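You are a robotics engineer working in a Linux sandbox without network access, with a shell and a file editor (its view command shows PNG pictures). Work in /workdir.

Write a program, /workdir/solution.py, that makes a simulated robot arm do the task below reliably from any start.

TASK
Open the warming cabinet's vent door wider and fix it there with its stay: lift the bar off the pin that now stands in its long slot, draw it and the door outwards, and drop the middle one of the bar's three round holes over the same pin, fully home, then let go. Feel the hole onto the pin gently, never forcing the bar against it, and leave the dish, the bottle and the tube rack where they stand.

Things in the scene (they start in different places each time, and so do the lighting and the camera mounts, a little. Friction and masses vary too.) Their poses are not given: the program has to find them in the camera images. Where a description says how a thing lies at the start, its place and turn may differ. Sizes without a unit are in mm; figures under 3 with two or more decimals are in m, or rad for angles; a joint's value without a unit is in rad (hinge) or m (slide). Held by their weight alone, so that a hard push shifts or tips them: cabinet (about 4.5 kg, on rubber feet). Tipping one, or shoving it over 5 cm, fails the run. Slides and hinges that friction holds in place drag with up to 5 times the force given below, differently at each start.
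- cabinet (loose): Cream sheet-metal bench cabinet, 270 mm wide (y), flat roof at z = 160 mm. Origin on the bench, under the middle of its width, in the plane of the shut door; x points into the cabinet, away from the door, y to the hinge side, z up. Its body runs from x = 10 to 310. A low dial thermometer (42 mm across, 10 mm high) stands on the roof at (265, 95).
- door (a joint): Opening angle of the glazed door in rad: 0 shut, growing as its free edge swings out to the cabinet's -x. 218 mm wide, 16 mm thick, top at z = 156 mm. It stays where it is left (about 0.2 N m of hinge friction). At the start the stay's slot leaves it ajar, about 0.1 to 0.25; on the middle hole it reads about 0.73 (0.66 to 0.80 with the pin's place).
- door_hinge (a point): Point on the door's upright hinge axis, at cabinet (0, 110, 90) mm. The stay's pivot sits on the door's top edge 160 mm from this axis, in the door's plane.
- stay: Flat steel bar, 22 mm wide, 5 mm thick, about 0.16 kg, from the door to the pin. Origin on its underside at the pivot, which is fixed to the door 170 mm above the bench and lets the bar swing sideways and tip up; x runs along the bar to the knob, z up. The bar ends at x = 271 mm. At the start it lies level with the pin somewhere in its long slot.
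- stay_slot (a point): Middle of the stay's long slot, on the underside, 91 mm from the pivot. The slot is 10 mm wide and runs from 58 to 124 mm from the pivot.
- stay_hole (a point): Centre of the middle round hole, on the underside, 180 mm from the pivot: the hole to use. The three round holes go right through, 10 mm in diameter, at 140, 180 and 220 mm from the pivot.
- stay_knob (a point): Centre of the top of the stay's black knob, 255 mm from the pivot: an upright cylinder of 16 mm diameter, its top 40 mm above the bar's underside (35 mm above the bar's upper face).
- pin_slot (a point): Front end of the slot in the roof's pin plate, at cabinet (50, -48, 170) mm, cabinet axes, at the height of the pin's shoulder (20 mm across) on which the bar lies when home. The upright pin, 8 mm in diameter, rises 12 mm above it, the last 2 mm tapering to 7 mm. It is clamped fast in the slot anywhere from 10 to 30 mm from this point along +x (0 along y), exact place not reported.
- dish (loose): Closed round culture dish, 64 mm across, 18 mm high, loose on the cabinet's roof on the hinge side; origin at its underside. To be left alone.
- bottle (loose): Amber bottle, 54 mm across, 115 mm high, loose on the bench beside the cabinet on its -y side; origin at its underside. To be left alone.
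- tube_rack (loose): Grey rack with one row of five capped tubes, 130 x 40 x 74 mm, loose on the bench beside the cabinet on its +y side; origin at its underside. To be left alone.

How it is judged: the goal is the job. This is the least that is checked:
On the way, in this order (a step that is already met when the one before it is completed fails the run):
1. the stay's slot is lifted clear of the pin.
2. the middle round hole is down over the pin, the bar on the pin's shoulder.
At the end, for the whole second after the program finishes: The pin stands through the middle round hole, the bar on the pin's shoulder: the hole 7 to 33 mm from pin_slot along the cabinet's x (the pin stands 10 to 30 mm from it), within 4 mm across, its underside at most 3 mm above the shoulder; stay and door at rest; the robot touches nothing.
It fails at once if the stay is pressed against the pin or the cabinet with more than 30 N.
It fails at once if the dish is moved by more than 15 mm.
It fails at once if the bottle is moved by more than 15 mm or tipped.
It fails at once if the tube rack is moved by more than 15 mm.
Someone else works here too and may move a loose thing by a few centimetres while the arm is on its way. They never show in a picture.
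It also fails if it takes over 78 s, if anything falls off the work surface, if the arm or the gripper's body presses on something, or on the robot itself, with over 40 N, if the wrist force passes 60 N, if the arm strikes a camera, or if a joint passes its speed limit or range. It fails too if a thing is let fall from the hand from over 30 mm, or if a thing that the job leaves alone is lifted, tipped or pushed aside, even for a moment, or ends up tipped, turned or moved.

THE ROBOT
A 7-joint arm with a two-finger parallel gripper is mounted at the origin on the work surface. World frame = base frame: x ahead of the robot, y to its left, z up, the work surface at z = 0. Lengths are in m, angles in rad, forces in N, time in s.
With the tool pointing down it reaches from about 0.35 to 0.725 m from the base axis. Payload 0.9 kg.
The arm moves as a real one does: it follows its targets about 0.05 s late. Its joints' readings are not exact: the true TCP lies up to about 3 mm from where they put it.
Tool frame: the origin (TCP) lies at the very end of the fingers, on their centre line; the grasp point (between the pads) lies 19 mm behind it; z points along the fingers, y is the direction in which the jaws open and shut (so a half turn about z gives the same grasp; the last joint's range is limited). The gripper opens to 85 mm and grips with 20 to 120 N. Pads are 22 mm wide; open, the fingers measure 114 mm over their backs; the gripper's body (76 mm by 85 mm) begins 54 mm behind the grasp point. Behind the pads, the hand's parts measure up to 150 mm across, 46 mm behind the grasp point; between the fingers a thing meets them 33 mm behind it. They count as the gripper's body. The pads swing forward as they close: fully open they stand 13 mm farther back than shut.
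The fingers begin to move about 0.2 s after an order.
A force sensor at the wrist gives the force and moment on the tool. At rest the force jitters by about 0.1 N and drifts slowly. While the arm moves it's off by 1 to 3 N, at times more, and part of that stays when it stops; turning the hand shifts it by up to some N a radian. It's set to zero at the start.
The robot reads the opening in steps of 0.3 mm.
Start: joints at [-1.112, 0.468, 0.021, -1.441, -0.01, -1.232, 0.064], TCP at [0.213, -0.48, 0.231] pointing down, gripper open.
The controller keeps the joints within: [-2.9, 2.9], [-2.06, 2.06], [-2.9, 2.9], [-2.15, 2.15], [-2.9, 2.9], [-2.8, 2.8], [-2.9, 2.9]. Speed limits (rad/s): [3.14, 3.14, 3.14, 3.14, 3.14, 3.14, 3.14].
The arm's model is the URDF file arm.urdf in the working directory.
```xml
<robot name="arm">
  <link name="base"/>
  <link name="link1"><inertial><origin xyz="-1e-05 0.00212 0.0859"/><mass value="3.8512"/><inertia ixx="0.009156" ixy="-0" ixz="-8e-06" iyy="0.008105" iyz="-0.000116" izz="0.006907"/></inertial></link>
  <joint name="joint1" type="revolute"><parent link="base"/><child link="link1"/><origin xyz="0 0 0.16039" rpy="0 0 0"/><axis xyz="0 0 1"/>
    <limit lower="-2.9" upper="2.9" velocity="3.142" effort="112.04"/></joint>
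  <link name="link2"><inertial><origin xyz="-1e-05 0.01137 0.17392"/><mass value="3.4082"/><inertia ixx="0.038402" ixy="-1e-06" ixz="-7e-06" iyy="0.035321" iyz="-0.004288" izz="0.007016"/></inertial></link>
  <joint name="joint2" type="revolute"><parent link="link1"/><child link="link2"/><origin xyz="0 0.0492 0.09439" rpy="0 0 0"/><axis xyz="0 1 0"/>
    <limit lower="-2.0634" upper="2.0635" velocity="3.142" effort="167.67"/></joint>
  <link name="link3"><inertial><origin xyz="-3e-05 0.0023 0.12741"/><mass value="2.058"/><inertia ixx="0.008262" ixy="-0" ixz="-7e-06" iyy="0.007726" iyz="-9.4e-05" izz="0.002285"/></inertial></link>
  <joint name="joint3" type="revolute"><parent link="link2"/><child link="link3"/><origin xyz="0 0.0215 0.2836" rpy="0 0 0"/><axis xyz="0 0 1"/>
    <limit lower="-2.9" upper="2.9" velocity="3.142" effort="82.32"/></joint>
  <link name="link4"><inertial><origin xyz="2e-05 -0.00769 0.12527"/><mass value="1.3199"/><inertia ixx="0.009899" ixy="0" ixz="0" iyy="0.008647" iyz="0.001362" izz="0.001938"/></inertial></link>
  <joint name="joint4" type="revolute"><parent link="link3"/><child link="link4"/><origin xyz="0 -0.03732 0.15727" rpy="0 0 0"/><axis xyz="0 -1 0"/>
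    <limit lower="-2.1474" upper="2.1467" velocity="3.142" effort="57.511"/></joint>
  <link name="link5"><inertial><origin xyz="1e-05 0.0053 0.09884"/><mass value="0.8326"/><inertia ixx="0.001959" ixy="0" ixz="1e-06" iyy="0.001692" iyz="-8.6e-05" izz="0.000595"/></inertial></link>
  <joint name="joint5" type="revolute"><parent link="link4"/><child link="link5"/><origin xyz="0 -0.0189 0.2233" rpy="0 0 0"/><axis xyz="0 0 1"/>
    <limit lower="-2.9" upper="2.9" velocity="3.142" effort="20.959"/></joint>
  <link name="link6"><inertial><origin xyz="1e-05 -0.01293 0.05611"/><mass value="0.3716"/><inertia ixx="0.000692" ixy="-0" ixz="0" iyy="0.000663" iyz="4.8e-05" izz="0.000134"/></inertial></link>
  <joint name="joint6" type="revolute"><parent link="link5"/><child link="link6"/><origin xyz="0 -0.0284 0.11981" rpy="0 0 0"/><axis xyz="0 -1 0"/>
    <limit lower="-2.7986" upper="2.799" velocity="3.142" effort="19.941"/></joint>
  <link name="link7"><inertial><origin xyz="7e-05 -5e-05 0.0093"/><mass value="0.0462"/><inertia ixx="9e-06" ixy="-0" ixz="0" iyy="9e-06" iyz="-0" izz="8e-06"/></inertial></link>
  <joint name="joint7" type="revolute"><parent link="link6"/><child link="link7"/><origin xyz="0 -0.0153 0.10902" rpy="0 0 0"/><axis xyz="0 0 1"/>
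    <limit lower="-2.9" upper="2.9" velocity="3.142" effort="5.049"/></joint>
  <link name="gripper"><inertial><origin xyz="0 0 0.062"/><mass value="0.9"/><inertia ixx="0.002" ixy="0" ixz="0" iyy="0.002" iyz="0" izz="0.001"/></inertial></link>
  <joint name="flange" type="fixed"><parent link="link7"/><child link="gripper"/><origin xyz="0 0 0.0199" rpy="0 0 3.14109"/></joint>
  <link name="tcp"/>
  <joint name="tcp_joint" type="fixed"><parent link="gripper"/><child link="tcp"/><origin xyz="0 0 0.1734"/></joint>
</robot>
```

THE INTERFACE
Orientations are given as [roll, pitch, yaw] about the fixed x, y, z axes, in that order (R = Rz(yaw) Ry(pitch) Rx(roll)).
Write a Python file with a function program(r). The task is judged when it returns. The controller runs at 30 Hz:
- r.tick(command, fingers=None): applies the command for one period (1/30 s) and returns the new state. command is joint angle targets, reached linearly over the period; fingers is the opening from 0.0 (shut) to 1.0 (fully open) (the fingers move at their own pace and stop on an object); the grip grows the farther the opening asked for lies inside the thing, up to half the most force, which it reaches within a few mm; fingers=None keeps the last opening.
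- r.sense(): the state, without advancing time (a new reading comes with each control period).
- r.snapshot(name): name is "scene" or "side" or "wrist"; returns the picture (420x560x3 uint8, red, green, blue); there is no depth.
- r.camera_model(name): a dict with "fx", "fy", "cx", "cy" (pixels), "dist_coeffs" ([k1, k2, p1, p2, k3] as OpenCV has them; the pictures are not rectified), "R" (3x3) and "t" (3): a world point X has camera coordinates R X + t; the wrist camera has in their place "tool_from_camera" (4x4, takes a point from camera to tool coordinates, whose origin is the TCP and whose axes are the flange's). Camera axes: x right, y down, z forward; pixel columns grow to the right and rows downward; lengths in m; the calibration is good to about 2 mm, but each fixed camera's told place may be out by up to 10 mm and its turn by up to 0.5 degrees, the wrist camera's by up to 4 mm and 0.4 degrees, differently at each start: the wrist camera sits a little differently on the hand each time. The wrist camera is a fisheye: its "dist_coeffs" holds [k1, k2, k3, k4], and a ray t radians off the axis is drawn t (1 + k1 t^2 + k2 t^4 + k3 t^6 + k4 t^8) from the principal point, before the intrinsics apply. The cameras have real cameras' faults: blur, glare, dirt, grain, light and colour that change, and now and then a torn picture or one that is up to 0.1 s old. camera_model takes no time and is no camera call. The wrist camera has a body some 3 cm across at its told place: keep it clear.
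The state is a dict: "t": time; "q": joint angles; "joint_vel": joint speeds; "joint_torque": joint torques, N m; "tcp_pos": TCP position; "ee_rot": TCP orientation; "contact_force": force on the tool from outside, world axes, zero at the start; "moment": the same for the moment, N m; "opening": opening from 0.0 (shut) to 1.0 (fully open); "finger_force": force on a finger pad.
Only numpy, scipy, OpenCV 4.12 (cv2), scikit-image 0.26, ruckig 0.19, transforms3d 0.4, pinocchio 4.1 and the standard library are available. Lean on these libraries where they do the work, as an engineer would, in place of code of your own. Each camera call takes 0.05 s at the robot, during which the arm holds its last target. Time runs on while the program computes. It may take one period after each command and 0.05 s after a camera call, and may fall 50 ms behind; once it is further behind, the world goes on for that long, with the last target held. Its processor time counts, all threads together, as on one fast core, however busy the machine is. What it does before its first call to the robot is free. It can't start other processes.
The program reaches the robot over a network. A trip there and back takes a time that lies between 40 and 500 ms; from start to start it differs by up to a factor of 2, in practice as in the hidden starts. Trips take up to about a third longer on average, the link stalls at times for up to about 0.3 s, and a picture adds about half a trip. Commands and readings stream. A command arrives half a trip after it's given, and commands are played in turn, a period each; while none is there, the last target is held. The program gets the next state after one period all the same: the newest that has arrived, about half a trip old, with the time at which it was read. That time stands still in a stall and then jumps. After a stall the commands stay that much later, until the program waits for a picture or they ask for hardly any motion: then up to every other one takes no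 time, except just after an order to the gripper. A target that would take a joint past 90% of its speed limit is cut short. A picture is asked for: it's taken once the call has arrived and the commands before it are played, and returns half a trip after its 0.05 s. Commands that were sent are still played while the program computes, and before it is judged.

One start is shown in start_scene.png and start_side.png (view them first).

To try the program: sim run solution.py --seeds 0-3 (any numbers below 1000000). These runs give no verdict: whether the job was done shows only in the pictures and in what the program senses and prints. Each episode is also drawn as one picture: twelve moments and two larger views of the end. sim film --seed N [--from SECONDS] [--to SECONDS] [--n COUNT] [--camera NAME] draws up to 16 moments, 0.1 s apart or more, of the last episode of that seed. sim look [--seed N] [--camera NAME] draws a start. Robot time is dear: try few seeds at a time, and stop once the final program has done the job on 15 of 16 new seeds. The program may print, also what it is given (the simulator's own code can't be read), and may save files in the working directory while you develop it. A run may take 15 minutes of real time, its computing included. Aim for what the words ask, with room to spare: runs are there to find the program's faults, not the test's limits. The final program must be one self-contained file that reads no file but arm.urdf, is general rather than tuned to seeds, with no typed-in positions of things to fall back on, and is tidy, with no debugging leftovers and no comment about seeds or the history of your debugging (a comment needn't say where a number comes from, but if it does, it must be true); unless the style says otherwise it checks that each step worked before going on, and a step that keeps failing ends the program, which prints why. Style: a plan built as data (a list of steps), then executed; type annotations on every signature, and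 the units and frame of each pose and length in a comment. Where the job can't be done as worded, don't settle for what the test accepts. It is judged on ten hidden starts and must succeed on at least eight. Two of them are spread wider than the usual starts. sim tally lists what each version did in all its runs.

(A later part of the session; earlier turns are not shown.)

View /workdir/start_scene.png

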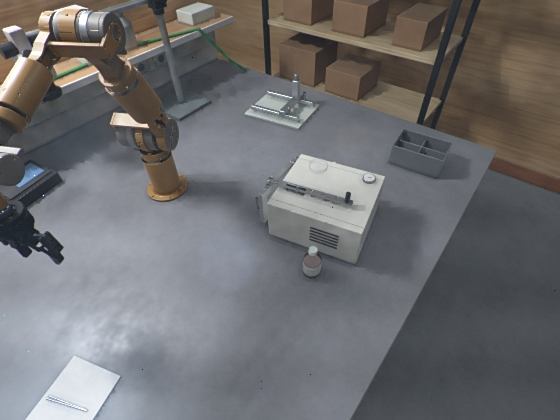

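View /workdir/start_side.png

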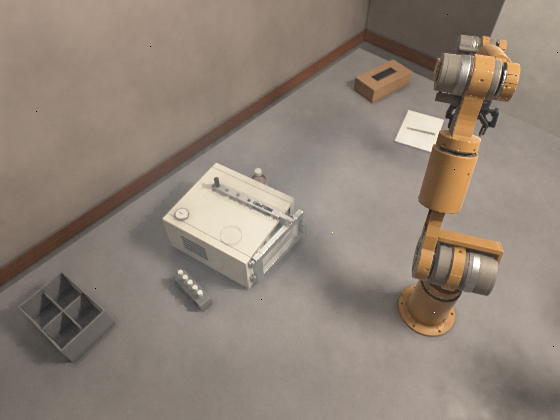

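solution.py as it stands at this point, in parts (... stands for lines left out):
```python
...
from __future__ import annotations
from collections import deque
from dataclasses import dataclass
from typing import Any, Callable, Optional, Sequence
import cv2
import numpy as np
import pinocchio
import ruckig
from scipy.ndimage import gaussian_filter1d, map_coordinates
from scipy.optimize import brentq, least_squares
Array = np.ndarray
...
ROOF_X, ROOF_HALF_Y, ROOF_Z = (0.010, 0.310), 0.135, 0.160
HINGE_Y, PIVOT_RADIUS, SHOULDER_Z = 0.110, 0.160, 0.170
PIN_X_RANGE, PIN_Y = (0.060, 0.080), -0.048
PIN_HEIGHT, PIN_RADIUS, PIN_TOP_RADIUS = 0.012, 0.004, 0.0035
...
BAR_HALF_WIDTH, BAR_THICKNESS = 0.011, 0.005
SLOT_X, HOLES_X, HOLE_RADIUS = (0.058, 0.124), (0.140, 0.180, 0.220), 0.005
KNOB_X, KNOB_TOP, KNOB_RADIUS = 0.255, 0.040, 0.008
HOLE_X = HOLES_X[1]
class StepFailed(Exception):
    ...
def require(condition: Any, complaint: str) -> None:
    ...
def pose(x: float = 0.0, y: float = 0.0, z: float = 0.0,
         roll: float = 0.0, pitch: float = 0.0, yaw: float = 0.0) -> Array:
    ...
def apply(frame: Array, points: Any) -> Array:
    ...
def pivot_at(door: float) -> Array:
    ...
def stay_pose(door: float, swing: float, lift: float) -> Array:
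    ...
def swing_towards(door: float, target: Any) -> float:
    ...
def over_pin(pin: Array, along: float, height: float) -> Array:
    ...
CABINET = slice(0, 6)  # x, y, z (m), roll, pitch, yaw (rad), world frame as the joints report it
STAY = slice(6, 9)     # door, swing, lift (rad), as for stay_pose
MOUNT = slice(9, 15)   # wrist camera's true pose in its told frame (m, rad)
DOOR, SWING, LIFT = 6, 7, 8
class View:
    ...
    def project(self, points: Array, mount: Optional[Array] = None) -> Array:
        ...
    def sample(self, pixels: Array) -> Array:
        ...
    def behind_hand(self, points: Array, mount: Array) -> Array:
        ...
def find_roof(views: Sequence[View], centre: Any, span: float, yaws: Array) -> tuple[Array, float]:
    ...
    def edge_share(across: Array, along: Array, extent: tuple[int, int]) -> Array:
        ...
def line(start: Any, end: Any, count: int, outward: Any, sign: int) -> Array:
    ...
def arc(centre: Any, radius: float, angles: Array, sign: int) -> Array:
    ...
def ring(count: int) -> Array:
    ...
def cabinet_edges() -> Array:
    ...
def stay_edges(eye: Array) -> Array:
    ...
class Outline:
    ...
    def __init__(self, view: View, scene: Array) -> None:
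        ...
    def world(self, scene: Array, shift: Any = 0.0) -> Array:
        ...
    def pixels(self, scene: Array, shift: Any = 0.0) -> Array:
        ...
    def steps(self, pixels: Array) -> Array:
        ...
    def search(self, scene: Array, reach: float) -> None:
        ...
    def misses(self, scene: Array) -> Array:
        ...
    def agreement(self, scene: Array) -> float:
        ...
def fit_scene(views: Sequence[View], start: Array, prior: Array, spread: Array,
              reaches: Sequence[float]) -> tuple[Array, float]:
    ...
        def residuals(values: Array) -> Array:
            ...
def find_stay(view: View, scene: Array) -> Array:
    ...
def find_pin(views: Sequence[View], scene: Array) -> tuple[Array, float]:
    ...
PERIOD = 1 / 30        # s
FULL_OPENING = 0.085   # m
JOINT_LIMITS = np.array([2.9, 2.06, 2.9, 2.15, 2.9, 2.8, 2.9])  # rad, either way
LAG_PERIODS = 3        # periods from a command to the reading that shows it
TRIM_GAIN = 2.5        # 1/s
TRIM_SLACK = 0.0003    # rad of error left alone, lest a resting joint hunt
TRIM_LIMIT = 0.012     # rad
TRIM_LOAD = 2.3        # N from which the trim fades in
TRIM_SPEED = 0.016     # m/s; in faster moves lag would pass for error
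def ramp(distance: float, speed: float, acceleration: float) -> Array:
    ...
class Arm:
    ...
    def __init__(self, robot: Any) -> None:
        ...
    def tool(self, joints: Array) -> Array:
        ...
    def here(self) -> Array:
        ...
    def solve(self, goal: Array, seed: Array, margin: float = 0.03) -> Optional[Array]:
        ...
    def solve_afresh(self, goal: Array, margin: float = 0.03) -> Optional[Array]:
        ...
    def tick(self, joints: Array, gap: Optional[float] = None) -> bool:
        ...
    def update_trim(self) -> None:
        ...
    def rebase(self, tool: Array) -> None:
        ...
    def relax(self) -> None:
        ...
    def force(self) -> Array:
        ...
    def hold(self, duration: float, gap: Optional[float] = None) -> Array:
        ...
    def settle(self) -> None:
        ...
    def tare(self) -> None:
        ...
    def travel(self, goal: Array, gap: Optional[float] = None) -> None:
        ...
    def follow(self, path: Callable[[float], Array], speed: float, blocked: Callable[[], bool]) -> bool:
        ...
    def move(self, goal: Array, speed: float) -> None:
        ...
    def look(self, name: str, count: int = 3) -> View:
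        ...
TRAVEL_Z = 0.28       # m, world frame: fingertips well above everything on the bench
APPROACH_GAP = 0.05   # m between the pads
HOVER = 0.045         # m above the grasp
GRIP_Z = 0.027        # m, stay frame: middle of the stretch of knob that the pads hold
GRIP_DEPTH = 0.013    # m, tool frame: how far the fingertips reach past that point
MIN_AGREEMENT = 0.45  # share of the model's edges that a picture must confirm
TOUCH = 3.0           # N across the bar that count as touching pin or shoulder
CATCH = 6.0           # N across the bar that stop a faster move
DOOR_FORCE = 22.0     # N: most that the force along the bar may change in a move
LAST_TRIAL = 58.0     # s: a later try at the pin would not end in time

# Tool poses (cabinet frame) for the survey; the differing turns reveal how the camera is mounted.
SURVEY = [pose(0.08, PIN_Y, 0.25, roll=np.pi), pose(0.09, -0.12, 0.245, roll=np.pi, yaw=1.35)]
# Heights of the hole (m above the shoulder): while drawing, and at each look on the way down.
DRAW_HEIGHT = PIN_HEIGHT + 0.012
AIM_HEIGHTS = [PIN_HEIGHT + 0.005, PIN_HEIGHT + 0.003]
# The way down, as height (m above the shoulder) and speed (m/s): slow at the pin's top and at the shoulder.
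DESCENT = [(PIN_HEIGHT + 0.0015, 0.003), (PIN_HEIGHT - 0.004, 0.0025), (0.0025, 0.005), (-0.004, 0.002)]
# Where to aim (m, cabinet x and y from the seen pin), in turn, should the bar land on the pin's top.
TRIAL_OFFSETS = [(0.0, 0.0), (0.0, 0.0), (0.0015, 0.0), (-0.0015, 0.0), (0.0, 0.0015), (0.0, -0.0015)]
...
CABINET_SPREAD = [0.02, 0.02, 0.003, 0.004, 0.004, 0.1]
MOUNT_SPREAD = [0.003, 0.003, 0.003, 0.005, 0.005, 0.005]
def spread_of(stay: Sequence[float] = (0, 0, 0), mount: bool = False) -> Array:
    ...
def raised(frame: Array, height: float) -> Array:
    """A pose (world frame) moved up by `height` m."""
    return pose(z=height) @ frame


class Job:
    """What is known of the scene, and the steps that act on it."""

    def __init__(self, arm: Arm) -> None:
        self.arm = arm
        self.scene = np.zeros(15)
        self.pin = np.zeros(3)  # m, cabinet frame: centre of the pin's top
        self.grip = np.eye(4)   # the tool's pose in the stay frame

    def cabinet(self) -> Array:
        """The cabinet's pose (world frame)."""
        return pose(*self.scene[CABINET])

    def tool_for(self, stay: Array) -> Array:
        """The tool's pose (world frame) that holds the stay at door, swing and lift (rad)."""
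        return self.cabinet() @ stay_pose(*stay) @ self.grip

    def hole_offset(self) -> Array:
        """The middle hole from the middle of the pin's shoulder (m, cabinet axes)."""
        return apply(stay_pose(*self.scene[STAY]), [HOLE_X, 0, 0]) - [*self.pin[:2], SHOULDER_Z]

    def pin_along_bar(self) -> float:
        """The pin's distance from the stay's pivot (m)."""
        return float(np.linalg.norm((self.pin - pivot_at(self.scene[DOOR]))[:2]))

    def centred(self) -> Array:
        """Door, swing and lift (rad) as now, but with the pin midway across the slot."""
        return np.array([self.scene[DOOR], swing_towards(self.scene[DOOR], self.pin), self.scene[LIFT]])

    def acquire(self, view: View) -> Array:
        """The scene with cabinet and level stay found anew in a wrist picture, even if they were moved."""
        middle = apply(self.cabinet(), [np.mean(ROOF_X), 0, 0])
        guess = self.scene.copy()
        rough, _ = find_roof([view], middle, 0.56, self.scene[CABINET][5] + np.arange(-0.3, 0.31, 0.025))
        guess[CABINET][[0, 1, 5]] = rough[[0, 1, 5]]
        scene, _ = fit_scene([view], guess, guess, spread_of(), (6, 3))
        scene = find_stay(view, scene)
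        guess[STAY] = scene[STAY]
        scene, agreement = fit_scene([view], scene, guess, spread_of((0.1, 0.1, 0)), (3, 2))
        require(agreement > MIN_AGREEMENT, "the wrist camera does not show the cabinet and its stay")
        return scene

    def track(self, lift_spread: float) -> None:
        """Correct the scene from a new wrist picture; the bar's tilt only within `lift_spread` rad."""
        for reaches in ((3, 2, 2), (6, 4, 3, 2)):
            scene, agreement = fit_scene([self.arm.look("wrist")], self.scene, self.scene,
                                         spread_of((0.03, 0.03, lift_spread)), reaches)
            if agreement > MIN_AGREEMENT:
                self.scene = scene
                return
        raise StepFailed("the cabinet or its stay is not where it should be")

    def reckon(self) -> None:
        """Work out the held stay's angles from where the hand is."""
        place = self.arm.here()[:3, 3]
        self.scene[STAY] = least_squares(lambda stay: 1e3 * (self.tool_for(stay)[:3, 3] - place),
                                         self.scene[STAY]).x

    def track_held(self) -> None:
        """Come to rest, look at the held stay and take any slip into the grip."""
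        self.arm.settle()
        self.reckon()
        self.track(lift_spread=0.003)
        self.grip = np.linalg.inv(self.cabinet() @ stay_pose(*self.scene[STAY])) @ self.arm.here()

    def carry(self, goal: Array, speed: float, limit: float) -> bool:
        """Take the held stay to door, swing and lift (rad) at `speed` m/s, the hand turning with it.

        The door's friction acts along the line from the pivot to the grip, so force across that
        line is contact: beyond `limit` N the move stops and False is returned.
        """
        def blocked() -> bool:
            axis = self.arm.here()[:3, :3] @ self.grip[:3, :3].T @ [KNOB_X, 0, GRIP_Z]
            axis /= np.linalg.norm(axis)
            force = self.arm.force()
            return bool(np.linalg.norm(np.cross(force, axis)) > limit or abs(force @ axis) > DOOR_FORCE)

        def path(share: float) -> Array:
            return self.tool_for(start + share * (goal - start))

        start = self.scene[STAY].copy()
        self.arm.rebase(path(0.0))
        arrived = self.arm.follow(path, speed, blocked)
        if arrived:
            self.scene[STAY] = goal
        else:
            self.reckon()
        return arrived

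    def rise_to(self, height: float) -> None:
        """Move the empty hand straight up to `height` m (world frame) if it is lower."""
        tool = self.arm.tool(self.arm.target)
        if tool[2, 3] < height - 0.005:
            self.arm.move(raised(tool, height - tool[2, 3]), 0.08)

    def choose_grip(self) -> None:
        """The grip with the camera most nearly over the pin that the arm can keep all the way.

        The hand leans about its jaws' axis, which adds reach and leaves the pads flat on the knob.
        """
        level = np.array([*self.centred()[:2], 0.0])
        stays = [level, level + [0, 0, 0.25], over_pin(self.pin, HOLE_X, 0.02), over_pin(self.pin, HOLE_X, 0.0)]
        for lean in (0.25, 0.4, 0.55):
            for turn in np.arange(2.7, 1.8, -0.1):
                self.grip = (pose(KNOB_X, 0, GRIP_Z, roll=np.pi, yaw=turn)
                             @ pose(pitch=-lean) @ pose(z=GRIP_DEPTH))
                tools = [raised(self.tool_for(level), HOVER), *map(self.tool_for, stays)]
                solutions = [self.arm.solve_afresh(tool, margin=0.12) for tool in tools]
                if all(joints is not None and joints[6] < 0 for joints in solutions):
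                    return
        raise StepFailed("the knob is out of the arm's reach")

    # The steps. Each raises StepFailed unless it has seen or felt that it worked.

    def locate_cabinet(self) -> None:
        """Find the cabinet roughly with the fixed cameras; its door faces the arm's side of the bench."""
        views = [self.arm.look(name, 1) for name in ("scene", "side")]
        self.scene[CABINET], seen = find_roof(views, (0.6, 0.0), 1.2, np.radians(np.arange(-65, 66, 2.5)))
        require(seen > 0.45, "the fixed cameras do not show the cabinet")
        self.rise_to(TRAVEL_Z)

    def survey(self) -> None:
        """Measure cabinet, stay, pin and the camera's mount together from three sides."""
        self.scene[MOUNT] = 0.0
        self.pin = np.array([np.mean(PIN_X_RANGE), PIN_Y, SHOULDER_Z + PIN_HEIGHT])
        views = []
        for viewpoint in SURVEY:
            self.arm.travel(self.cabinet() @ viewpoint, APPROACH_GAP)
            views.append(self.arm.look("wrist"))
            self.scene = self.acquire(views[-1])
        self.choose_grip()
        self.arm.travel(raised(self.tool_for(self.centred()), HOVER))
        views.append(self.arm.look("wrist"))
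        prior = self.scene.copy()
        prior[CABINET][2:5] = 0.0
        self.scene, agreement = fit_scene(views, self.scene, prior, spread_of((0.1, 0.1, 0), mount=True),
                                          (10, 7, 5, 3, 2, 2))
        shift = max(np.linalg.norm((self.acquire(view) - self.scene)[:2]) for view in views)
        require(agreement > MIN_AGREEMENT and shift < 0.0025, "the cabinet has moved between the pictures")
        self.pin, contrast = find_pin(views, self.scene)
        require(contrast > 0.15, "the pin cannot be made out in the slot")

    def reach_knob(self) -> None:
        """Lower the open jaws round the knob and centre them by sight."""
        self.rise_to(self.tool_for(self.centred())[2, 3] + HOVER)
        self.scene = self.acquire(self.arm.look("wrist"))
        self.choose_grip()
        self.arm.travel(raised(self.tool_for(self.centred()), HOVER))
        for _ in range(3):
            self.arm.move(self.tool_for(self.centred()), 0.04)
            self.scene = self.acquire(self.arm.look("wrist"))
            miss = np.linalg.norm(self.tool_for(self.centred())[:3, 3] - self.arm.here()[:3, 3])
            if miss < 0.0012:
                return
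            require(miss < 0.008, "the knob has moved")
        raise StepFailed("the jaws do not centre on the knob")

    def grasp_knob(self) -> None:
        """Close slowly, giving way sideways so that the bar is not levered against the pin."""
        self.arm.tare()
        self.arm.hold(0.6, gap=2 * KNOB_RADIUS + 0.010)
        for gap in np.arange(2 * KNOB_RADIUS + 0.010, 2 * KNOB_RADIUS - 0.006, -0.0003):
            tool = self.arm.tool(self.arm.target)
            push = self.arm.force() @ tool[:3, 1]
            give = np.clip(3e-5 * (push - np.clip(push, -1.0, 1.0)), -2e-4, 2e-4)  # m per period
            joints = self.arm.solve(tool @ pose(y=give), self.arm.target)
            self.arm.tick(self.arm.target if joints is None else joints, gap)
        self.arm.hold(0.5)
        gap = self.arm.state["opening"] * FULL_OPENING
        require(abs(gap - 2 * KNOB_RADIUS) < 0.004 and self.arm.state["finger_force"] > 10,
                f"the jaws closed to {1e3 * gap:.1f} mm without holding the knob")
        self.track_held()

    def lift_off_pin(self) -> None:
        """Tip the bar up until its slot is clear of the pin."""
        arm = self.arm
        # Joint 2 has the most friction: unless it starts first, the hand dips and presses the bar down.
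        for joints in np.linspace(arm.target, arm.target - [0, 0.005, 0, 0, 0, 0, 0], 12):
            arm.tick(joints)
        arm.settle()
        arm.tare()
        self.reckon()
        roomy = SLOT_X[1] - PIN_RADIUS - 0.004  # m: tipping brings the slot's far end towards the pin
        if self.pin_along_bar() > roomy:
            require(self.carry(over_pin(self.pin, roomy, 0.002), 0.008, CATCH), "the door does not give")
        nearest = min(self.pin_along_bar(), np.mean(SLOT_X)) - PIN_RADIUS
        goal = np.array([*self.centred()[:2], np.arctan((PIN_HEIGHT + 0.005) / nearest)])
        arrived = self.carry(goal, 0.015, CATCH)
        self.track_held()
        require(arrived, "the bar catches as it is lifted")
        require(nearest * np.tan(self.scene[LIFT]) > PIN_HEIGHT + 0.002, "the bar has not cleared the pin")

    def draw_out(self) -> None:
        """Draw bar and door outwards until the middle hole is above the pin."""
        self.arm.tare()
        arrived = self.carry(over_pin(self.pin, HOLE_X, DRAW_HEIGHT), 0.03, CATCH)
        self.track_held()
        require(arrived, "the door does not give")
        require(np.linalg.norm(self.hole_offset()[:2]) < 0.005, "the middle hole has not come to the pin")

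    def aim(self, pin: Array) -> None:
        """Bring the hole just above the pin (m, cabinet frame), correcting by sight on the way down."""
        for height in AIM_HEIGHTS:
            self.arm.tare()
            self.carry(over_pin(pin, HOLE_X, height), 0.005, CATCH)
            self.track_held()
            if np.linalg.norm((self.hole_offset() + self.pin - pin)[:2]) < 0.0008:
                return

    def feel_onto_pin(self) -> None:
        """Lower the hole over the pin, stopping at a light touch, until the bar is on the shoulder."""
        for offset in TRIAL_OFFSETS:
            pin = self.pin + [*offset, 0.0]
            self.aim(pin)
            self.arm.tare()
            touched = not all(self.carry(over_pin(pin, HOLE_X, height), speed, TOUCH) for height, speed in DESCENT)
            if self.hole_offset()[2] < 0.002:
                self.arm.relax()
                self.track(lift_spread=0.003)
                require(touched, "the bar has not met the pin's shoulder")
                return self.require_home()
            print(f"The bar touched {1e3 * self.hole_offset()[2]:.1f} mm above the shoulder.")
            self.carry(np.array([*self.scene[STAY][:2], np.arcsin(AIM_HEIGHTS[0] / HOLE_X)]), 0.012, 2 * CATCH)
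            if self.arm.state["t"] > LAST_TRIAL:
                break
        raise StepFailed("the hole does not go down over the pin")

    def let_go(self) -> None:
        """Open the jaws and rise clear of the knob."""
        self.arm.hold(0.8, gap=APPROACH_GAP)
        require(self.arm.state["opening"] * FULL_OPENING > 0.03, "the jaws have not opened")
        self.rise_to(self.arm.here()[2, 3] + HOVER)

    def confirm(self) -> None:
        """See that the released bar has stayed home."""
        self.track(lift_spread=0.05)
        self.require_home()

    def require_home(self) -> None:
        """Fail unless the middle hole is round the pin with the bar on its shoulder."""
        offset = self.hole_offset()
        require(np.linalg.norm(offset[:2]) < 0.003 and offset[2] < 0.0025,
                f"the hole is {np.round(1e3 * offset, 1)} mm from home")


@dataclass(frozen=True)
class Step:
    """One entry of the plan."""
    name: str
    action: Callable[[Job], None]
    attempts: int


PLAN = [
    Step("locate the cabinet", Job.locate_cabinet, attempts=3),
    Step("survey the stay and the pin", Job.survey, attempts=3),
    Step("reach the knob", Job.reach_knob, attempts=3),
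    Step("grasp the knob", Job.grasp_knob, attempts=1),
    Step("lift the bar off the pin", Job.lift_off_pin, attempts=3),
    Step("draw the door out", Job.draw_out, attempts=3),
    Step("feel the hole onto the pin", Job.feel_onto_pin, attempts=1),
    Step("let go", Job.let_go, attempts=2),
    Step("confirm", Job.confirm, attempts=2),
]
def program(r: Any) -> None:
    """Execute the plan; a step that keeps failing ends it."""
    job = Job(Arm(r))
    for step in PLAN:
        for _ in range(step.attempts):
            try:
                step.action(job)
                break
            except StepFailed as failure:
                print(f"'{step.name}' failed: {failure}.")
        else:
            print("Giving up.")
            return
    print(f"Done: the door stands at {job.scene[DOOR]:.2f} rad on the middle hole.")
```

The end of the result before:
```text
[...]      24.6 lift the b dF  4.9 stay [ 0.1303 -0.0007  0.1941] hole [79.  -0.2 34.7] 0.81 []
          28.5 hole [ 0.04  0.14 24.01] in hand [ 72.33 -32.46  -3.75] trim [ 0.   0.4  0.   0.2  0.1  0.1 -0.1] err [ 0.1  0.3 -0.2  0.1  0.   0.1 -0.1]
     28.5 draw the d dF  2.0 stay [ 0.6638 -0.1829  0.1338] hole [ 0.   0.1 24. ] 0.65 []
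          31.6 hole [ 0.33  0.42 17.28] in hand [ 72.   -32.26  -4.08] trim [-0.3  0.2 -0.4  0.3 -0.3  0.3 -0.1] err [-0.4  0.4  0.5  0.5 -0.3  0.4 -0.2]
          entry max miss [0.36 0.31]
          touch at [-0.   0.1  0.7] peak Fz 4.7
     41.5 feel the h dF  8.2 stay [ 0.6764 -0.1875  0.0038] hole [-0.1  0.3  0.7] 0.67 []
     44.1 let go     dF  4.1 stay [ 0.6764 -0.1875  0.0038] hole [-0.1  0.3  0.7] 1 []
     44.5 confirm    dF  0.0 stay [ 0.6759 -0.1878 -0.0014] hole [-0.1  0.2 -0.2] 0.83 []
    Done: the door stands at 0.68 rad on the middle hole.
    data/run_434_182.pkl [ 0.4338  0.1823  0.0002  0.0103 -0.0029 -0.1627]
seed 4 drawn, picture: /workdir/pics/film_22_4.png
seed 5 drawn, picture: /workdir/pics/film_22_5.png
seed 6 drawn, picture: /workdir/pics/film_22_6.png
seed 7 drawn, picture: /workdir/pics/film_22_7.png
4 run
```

```bash
cd /workdir; cat > dev/cover.py <<'E'
import sys,pickle,glob,numpy as np
sys.path.insert(0,'.');from solution import *
np.set_printoptions(precision=3,suppress=True,linewidth=220)
class R:
    def sense(s):return {'q':np.array([-1.112,.468,.021,-1.441,-.01,-1.232,.064])}
rng=np.random.default_rng(0);bad=[];low=[];from collections import Counter;cnt=Counter()
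for i in range(500):
    a=Arm(R());j=Job(a);x,y,yaw=rng.uniform(.37,.56),rng.uniform(-.28,.28),rng.uniform(-.6,.6)
    j.scene[CABINET]=x,y,0,0,0,yaw;j.pin=np.array([rng.uniform(.06,.08),-.048,.182]);j.scene[DOOR]=rng.uniform(.08,.26)
    k=apply(j.cabinet()@stay_pose(*j.centred()),[.255,0,0]);info=(x,y,yaw,np.hypot(*k[:2]),yaw-np.arctan2(k[1],k[0]))
    try:
        j.choose_grip();cnt[round(np.arccos(-j.grip[2,2]),2)]+=1
        T=a.here();T[2,3]=TRAVEL_Z;qs=[a.solve(T,a.target)]+[a.solve_afresh(t) for t in [j.cabinet()@v for v in SURVEY]+[raised(j.tool_for(j.centred()),HOVER),j.cabinet()@SURVEY[0]]]
        if any(q is None for q in qs):raise StepFailed('view%s'%[q is None for q in qs])
        low.append([min(a.tool(p+s*(q-p))[2,3] for s in np.linspace(0,1,20)) for p,q in zip(qs,qs[1:])])
    except StepFailed as e: bad.append((np.array(info),str(e)))
print(cnt,len(bad),np.min(low,0))
for b in sorted(bad,key=lambda b:b[0][3])[:25]:print(*b)
for f in glob.glob('data/run_*'):
    L=pickle.load(open(f,'rb'));t,vs,(sc,_),_=[v for v in L['views'] if len(v[1])==3][-1]
    V=[View(**dict(v,grey=v['grey'].astype('f4'))) for v in vs];import solution as S
    S.PIN_X_RANGE=(.06,.08);p,c=find_pin(V,sc);o=[]
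    for rg in((.05,p[0]-.0075),(p[0]+.0075,.09)):
        S.PIN_X_RANGE=rg;o.append(find_pin(V,sc)[1])
    print(f,p,round(c,2),np.array(o))
E
OMP_NUM_THREADS=1 python3 dev/cover.py
```

```text
Counter({np.float64(0.25): 455, np.float64(0.4): 43, np.float64(0.55): 2}) 18 [0.25  0.245 0.227 0.228]
[ 0.498 -0.277  0.314  0.765  0.661] view[False, False, True, False, False]
[ 0.525 -0.23   0.495  0.771  0.702] view[False, False, True, False, False]
[ 0.502 -0.278  0.341  0.772  0.67 ] view[False, False, True, False, False]
[ 0.552 -0.197  0.567  0.773  0.725] view[False, False, True, False, False]
[ 0.54  -0.232  0.563  0.776  0.754] view[False, False, True, False, False]
[ 0.525 -0.278  0.429  0.783  0.73 ] view[False, False, True, False, False]
[ 0.558 -0.132  0.397  0.79   0.511] view[False, False, True, False, False]
[ 0.546 -0.256  0.436  0.794  0.706] view[False, False, True, False, False]
[ 0.545 -0.201  0.42   0.794  0.605] view[False, False, True, False, False]
[ 0.543 -0.256  0.387  0.796  0.668] view[False, False, True, False, False]
[ 0.517 -0.271  0.077  0.801  0.468] view[False, False, True, False, False]
[ 0.529 -0.272  0.262  0.805  0.59 ] view[False, False, True, False, False]
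[ 0.556 -0.246  0.501  0.806  0.715] view[False, False, True, False, False]
[ 0.551 -0.25   0.339  0.815  0.608] view[False, False, True, False, False]
[ 0.56  -0.236  0.249  0.816  0.537] view[False, False, True, False, False]
[ 0.559 -0.189  0.162  0.818  0.408] view[False, False, True, False, False]
[ 0.554 -0.24   0.338  0.82   0.589] view[False, False, True, False, False]
[ 0.544 -0.275 -0.179  0.843  0.267] view[False, False, True, False, False]
data/run_434_182.pkl [ 0.077 -0.049  0.182] 0.66 [0.211 0.209]
data/run_486_-14.pkl [ 0.072 -0.049  0.182] 0.6 [0.103 0.305]
data/run_444_53.pkl [ 0.068 -0.048  0.182] 0.61 [0.255 0.283]
data/run_460_-68.pkl [ 0.078 -0.048  0.182] 0.57 [0.15  0.094]
data/run_483_-25.pkl [ 0.068 -0.049  0.182] 0.74 [0.3   0.336]
data/run_462_47.pkl [ 0.067 -0.049  0.182] 0.63 [0.239 0.285]
data/run_461_-68.pkl [ 0.078 -0.048  0.182] 0.54 [0.141 0.057]
data/run_489_169.pkl [ 0.067 -0.048  0.182] 0.64 [0.173 0.314]
data/run_450_-127.pkl [ 0.074 -0.048  0.182] 0.59 [0.04  0.104]
data/run_449_-127.pkl [ 0.074 -0.048  0.182] 0.6 [0.078 0.099]
```

```bash
cd /workdir; python3 - <<'E'
exec(open('dev/ed.py').read())
rep("SURVEY = [pose(0.08, PIN_Y, 0.25, roll=np.pi), pose(0.09, -0.12, 0.245, roll=np.pi, yaw=1.35)]",
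"SURVEY = [pose(0.08, PIN_Y, 0.25, roll=np.pi),\n          pose(0.09, -0.12, 0.245, pitch=-0.2) @ pose(roll=np.pi, yaw=1.35)]")
between("    def track(self","    def reckon(self",'''    def track(self, lift_spread: float) -> bool:
        """Correct the scene from new wrist pictures, the bar's tilt only within `lift_spread` rad.

        Returns False, and changes nothing, if the pictures do not fit the scene.
        """
        for reaches in ((3, 2, 2), (6, 4, 3, 2)):
            scene, agreement = fit_scene([self.arm.look("wrist")], self.scene, self.scene,
                                         spread_of((0.03, 0.03, lift_spread)), reaches)
            if agreement > MIN_AGREEMENT:
                self.scene = scene
                return True
        return False

''')
between("    def track_held","    def carry(",'''    def require_knob(self) -> None:
        """Fail unless the jaws are pressing on something as wide as the knob."""
        gap = self.arm.state["opening"] * FULL_OPENING
        require(abs(gap - 2 * KNOB_RADIUS) < 0.004 and self.arm.state["finger_force"] > 10,
                f"the jaws stand at {1e3 * gap:.1f} mm without holding the knob")

    def track_held(self) -> None:
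        """Come to rest, look at the held stay and take any slip into the grip."""
        self.arm.settle()
        self.require_knob()
        self.reckon()
        if not self.track(lift_spread=0.003):
            print("The pictures are unclear; going by the joint readings.")
        self.grip = np.linalg.inv(self.cabinet() @ stay_pose(*self.scene[STAY])) @ self.arm.here()

''')
between('''        gap = self.arm.state["opening"] * FULL_OPENING
        require(abs(gap - 2 * KNOB_RADIUS) < 0.004 and self.arm.state["finger_force"] > 10,
                f"the jaws closed''',"        self.track_held()\n\n    def lift","")
rep('''                self.track(lift_spread=0.003)
                require(touched''','''                self.track_held()
                require(touched''')
rep('''        self.track(lift_spread=0.05)
''','''        require(self.track(lift_spread=0.05), "the stay is not seen where it was left")
''')
rep('''    attempts: int
''','''    attempts: int
    before_retry: Sequence[Callable[[Job], None]] = ()
''')
rep("Job.grasp_knob, attempts=1)","Job.grasp_knob, attempts=2, before_retry=(Job.let_go, Job.reach_knob))")
rep('''        for _ in range(step.attempts):
            try:
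                step.action(job)
''','''        for attempt in range(step.attempts):
            try:
                for prepare in step.before_retry if attempt else ():
                    prepare(job)
                step.action(job)
''')
save()
E
OMP_NUM_THREADS=1 python3 dev/cover.py | head -8
cat > dev/f1.py <<'E'

_fp=find_pin
def find_pin(v,s):
    p,c=_fp(v,s);return p+np.array(ERR),c
E
cat > dev/f2.py <<'E'

_look=Arm.look;_n=[0]
def _l(self,name,count=3):
    v=_look(self,name,count)
    if name!='wrist' or _n[0]<1: v.camera=pose(.03,-.025,0)@v.camera
    if name=='wrist':_n[0]+=1
    return v
Arm.look=_l
_rk=Job.require_knob;_m=[0]
def _r(self):
    _m[0]+=1;require(_m[0]>1,'injected grasp failure');_rk(self)
Job.require_knob=_r
E
(cat solution.py dev/f1.py; echo "ERR=[.0024,0,0]"; cat dev/wrap.py) > dev/a.py
(cat solution.py dev/f1.py; echo "ERR=[0,-.0022,0]"; cat dev/wrap.py) > dev/b.py
(sed 's/for lean in (0.25, 0.4, 0.55)/for lean in (0.55,)/; s/np.arange(2.7, 1.8, -0.1)/np.arange(2.1, 1.8, -0.1)/; s/roomy = SLOT_X\[1\] - PIN_RADIUS - 0.004/roomy = self.pin_along_bar() - 0.003/' solution.py; cat dev/f2.py dev/wrap.py) > dev/c.py
sim run dev/a.py --seeds 1; sim run dev/b.py --seeds 8; sim run dev/c.py --seeds 9
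```

```text
Counter({np.float64(0.25): 455, np.float64(0.4): 43, np.float64(0.55): 2}) 1 [0.25  0.245 0.228 0.228]
[ 0.556 -0.246  0.501  0.806  0.715] view[False, False, True, False, False]
data/run_434_182.pkl [ 0.077 -0.049  0.182] 0.66 [0.211 0.209]
data/run_486_-14.pkl [ 0.072 -0.049  0.182] 0.6 [0.103 0.305]
data/run_444_53.pkl [ 0.068 -0.048  0.182] 0.61 [0.255 0.283]
data/run_460_-68.pkl [ 0.078 -0.048  0.182] 0.57 [0.15  0.094]
data/run_483_-25.pkl [ 0.068 -0.049  0.182] 0.74 [0.3   0.336]
data/run_462_47.pkl [ 0.067 -0.049  0.182] 0.63 [0.239 0.285]
seed 1: ran (46.36 s, 1.0 s of it while the program computed)
  peaks (forces smoothed over 0.04 s; joint_speed as a share of its limit): {'wrist_N': 6.07, 'joint_speed': 0.42}
  printed:
      2.2 locate the dF  2.0 stay [0. 0. 0.] hole [180. -50.   0.] 1 [0.91]
      pin [ 70.2 -48.2 182. ] 0.63 mount [ 3.0895 -2.0437 -1.6604  2.3055  0.8517 -0.7652]
     11.1 survey the dF 11.5 stay [0.1303 0.0197 0.    ] hole [89.   3.1  0. ] 0.8 [0.83, 0.91, 0.82, 0.91, 0.89]
     15.2 reach the  dF  1.2 stay [0.1255 0.0194 0.    ] hole [89.7  3.   0. ] 0.84 [0.89, 0.75]
          19.0 hole [89.31  0.68 -0.11] in hand [ 72.82 -32.4   -4.07] trim [0. 0. 0. 0. 0. 0. 0.] err [0.2 0.1 0.2 0.  0.  0.3 0. ]
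     19.0 grasp the  dF  1.8 stay [ 0.1284  0.0064 -0.0006] hole [89.3  0.7 -0.1] 0.88 []
          24.4 hole [86.27  0.57 35.34] in hand [ 72.86 -32.48  -4.22] trim [ 0.1  0.1  0.  -0.6  0.2 -0.4 -0.1] err [ 0.1 -0.6  0.2  0.   0.1  0.7 -0. ]
     24.4 lift the b dF  6.9 stay [0.1255 0.0063 0.1976] hole [86.3  0.6 35.3] 0.88 []
          28.6 hole [-0.39 -1.76 23.85] in hand [ 72.6  -32.25  -4.2 ] trim [-0.2  0.6  0.  -0.7 -0.2 -1.1  0.1] err [-5.2  0.3  0.2  0.5  3.3  0.3  0.3]
     28.6 draw the d dF  1.6 stay [ 0.7106 -0.2185  0.1329] hole [-0.4 -1.8 23.9] 0.72 []
          32.0 hole [-0.04 -0.27 16.74] in hand [ 72.63 -32.1   -4.3 ] trim [-1.1  0.7  0.   0.8  0.3 -0.7 -0.5] err [-1.1  1.3 -0.2  1.2  0.4 -0.9 -0.5]
          entry max miss [0.33 0.1 ]
          touch at [-0.   0.   0.5] peak Fz 3.3
          41.9 hole [-0.66  0.34  0.72] in hand [ 72.91 -32.02  -4.73] trim [0. 0. 0. 0. 0. 0. 0.] err [-0. -0. -0.  0. -0. -0. -0.]
     41.9 feel the h dF  9.4 stay [ 0.7269 -0.2144  0.004 ] hole [-0.7  0.3  0.7] 0.68 []
     44.5 let go     dF  4.8 stay [ 0.7269 -0.2144  0.004 ] hole [-0.7  0.3  0.7] 1 []
     45.0 confirm    dF  0.0 stay [ 0.7222 -0.2137 -0.0024] hole [-0.1 -0.  -0.4] 0.89 []
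    Done: the door stands at 0.72 rad on the middle hole.
    data/run_444_53.pkl [ 0.444   0.0529  0.0014  0.0032 -0.0056  0.2728]
seed 1 drawn, picture: /workdir/pics/film_23_1.png
1 run
seed 8: ran (62.87 s, 1.03 s of it while the program computed)
  peaks (forces smoothed over 0.04 s; joint_speed as a share of its limit): {'wrist_N': 7.51, 'joint_speed': 0.42}
  printed:
      2.2 locate the dF  1.7 stay [0. 0. 0.] hole [180. -50.   0.] 1 [0.78]
      pin [ 67.  -50.8 182. ] 0.74 mount [ 1.4795 -1.6561  0.1555  3.1288 -2.9472 -1.9528]
     10.7 survey the dF 12.1 stay [ 0.2209 -0.0313  0.    ] hole [77.9 -0.9  0. ] 0.72 [0.86, 0.95, 0.86, 0.94, 0.89]
     14.7 reach the  dF  1.6 stay [ 0.2179 -0.032   0.    ] hole [78.3 -1.2  0. ] 0.62 [0.89, 0.72]
          18.4 hole [78.25 -1.31  0.04] in hand [ 73.3  -33.62  -4.25] trim [0. 0. 0. 0. 0. 0. 0.] err [-0.   0.  -0.  -0.1 -0.8 -0.6  0.1]
     18.4 grasp the  dF  7.6 stay [ 0.2183 -0.0328  0.0002] hole [78.2 -1.3  0. ] 0.66 []
          23.8 hole [74.48 -3.71 35.03] in hand [ 73.37 -33.32  -4.6 ] trim [-0.2  0.2  0.   0.1 -0.  -0.2 -0.1] err [-0.6 -0.2 -0.  -0.   0.  -0.3 -0.1]
     23.8 lift the b dF  7.3 stay [ 0.2198 -0.0474  0.1959] hole [74.5 -3.7 35. ] 0.82 []
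          27.6 hole [-0.12  0.84 24.36] in hand [ 73.54 -33.1   -5.43] trim [ 0.5  0.4  0.   0.2  0.   0.1 -0. ] err [ 0.5  0.3 -0.   0.  -0.   0.1  0. ]
     27.6 draw the d dF  4.5 stay [ 0.7303 -0.2306  0.1357] hole [-0.1  0.8 24.4] 0.74 []
          30.7 hole [ 0.36 -0.17 17.08] in hand [ 73.39 -33.06  -5.41] trim [-0.1  0.3  0.   0.4  0.1  0.3 -0.2] err [-0.2  0.5 -0.1  0.6  0.1  0.4 -0.2]
          entry max miss None
          touch at [ 0.4 -0.2 13.2] peak Fz 4.6
    The bar touched 13.2 mm above the shoulder.
          35.5 hole [ 0.24  0.42 17.53] in hand [ 73.39 -33.06  -5.55] trim [ 0.7 -0.4  0.  -0.6 -0.4  0.1  0.4] err [ 0.9 -0.8  0.  -0.3 -0.7  0.6  0.4]
          entry max miss None
          touch at [ 0.5 -0.3 13.5] peak Fz 2.1
    The bar touched 13.5 mm above the shoulder.
          41.0 hole [ 1.11  0.18 17.13] in hand [ 73.46 -32.95  -5.58] trim [ 0.1 -0.7  0.  -0.8 -0.5  0.7  0.3] err [ 0.1 -0.7 -0.  -0.8 -0.5 -0.   0.3]
          entry max miss None
          touch at [ 1.9 -0.4 13.7] peak Fz 3.9
    The bar touched 13.7 mm above the shoulder.
          46.1 hole [-2.    0.03 16.84] in hand [ 73.37 -32.83  -5.45] trim [-0.  -0.2  0.  -0.6  0.1 -1.6  0. ] err [-0.  -0.3  0.  -0.8  0.1 -1.5  0.1]
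          entry max miss None
          touch at [-1.  -0.3 13.5] peak Fz 2.3
    The bar touched 13.5 mm above the shoulder.
          51.5 hole [-0.34  1.68 17.  ] in hand [ 73.47 -32.85  -5.45] trim [ 0.  -0.2  0.  -0.2  0.1  0.3  0.2] err [ 0.1 -0.2  0.  -0.3  0.3 -0.2  0.2]
          entry max miss [0.24 1.68]
          touch at [ 0.2  1.7 12.4] peak Fz 2.1
    The bar touched 12.4 mm above the shoulder.
          57.4 hole [-0.79 -1.14 16.9 ] in hand [ 73.67 -32.75  -5.69] trim [ 0.2 -0.3  0.  -0.3 -0.3  0.2  0.2] err [ 0.2 -0.2 -0.1 -0.5 -0.2 -0.4  0.3]
          59.0 hole [ 0.67 -1.72 15.04] in hand [ 73.46 -32.89  -5.45] trim [ 0.  -0.   0.  -0.1  1.   0.  -0.2] err [-0.1  0.1 -0.1  0.4  0.6  0.4 -0.2]
          entry max miss None
          touch at [ 0.4 -1.6 13.6] peak Fz 5.4
    The bar touched 13.6 mm above the shoulder.
     61.5 feel the h dF 10.2 stay [ 0.7308 -0.2436  0.0946] hole [ 0.1 -1.6 17. ] 0.7 []
    'feel the hole onto the pin' failed: the hole does not go down over the pin.
    Giving up.
    data/run_433_52.pkl [ 0.4332  0.0519  0.0003  0.0035 -0.0069  0.1715]
seed 8 drawn, picture: /workdir/pics/film_24_8.png
1 run
seed 9: ran (64.78 s, 1.9 s of it while the program computed)
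  peaks (forces smoothed over 0.04 s; joint_speed as a share of its limit): {'wrist_N': 9.72, 'joint_speed': 0.42}
  printed:
      2.2 locate the dF  1.1 stay [0. 0. 0.] hole [180. -50.   0.] 1 [0.84]
     10.6 survey the dF  7.0 stay [ 0.1955 -0.024   0.    ] hole [78.9 -3.3  0. ] 0.03 [0.82, 0.89, 0.84, 0.9, 0.78]
    'survey the stay and the pin' failed: the cabinet has moved between the pictures.
      pin [ 77.8 -48.4 182. ] 0.53 mount [-0.786  -2.1506  0.3016 -4.5892 -3.6592  0.0366]
     19.0 survey the dF  5.9 stay [ 0.1953 -0.0235  0.    ] hole [71.1 -2.8  0. ] 0.78 [0.85, 0.94, 0.84, 0.94, 0.78]
     22.7 reach the  dF  0.9 stay [ 0.1952 -0.0234  0.    ] hole [71.1 -2.8  0. ] 0.71 [0.78, 0.66]
     26.0 grasp the  dF 10.2 stay [ 0.1952 -0.0234  0.    ] hole [71.1 -2.8  0. ] 1 []
    'grasp the knob' failed: injected grasp failure.
          36.3 hole [70.4  -3.28 -0.75] in hand [ 45.06 -65.79  -9.1 ] trim [0. 0. 0. 0. 0. 0. 0.] err [ 0.5  2.7  0.2  2.5 -1.1 -1.9  0.1]
     36.3 grasp the  dF  9.5 stay [ 0.1997 -0.027  -0.0042] hole [70.4 -3.3 -0.7] 0.7 [0.77, 0.66]
          42.4 hole [70.79 -0.22 34.82] in hand [ 45.25 -65.61  -9.16] trim [ 1.6  0.3  0.   1.2 -1.1  1.1 -0.1] err [ 0.6 -0.1  0.2  0.4 -0.3  0.4 -0.1]
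     42.4 lift the b dF 11.1 stay [ 0.176  -0.0062  0.1947] hole [70.8 -0.2 34.8] 0.7 []
          46.1 hole [ 4.5  -0.44 26.41] in hand [ 44.59 -66.09  -8.67] trim [ 0.8  0.3  0.   0.8 -1.1  0.7  0.2] err [ 0.6 -0.6  0.2  4.4 -8.6  7.5 -0.2]
     46.1 draw the d dF 11.8 stay [ 0.6232 -0.1631  0.1472] hole [ 4.5 -0.4 26.4] 0.68 []
          49.9 hole [-0.06  0.25 17.02] in hand [ 44.41 -65.99  -8.77] trim [-4.1  5.9  0.   1.2  7.2 -6.7 -1.2] err [ 0.3 -0.2  0.2 -0.3  0.1 -0.2  0.2]
          entry max miss [0.02 0.04]
          touch at [-0.2 -0.8 -0. ] peak Fz 7.6
          60.4 hole [-0.25 -0.96 -0.01] in hand [ 44.71 -65.9   -8.79] trim [0. 0. 0. 0. 0. 0. 0.] err [-1.1  0.8 -0.   1.7  1.  -2.   0. ]
     60.4 feel the h dF  7.9 stay [ 0.6691 -0.1892 -0.0001] hole [-0.3 -1.  -0. ] 0.66 []
     63.0 let go     dF  6.4 stay [ 0.6691 -0.1892 -0.0001] hole [-0.3 -1.  -0. ] 1 []
     63.4 confirm    dF  0.0 stay [ 0.6685 -0.1845  0.0011] hole [-0.  -0.2  0.2] 0.7 []
    Done: the door stands at 0.67 rad on the middle hole.
    data/run_464_66.pkl [ 0.4635  0.0662  0.001   0.002  -0.003   0.1673]
seed 9 drawn, picture: /workdir/pics/film_25_9.png
1 run
```

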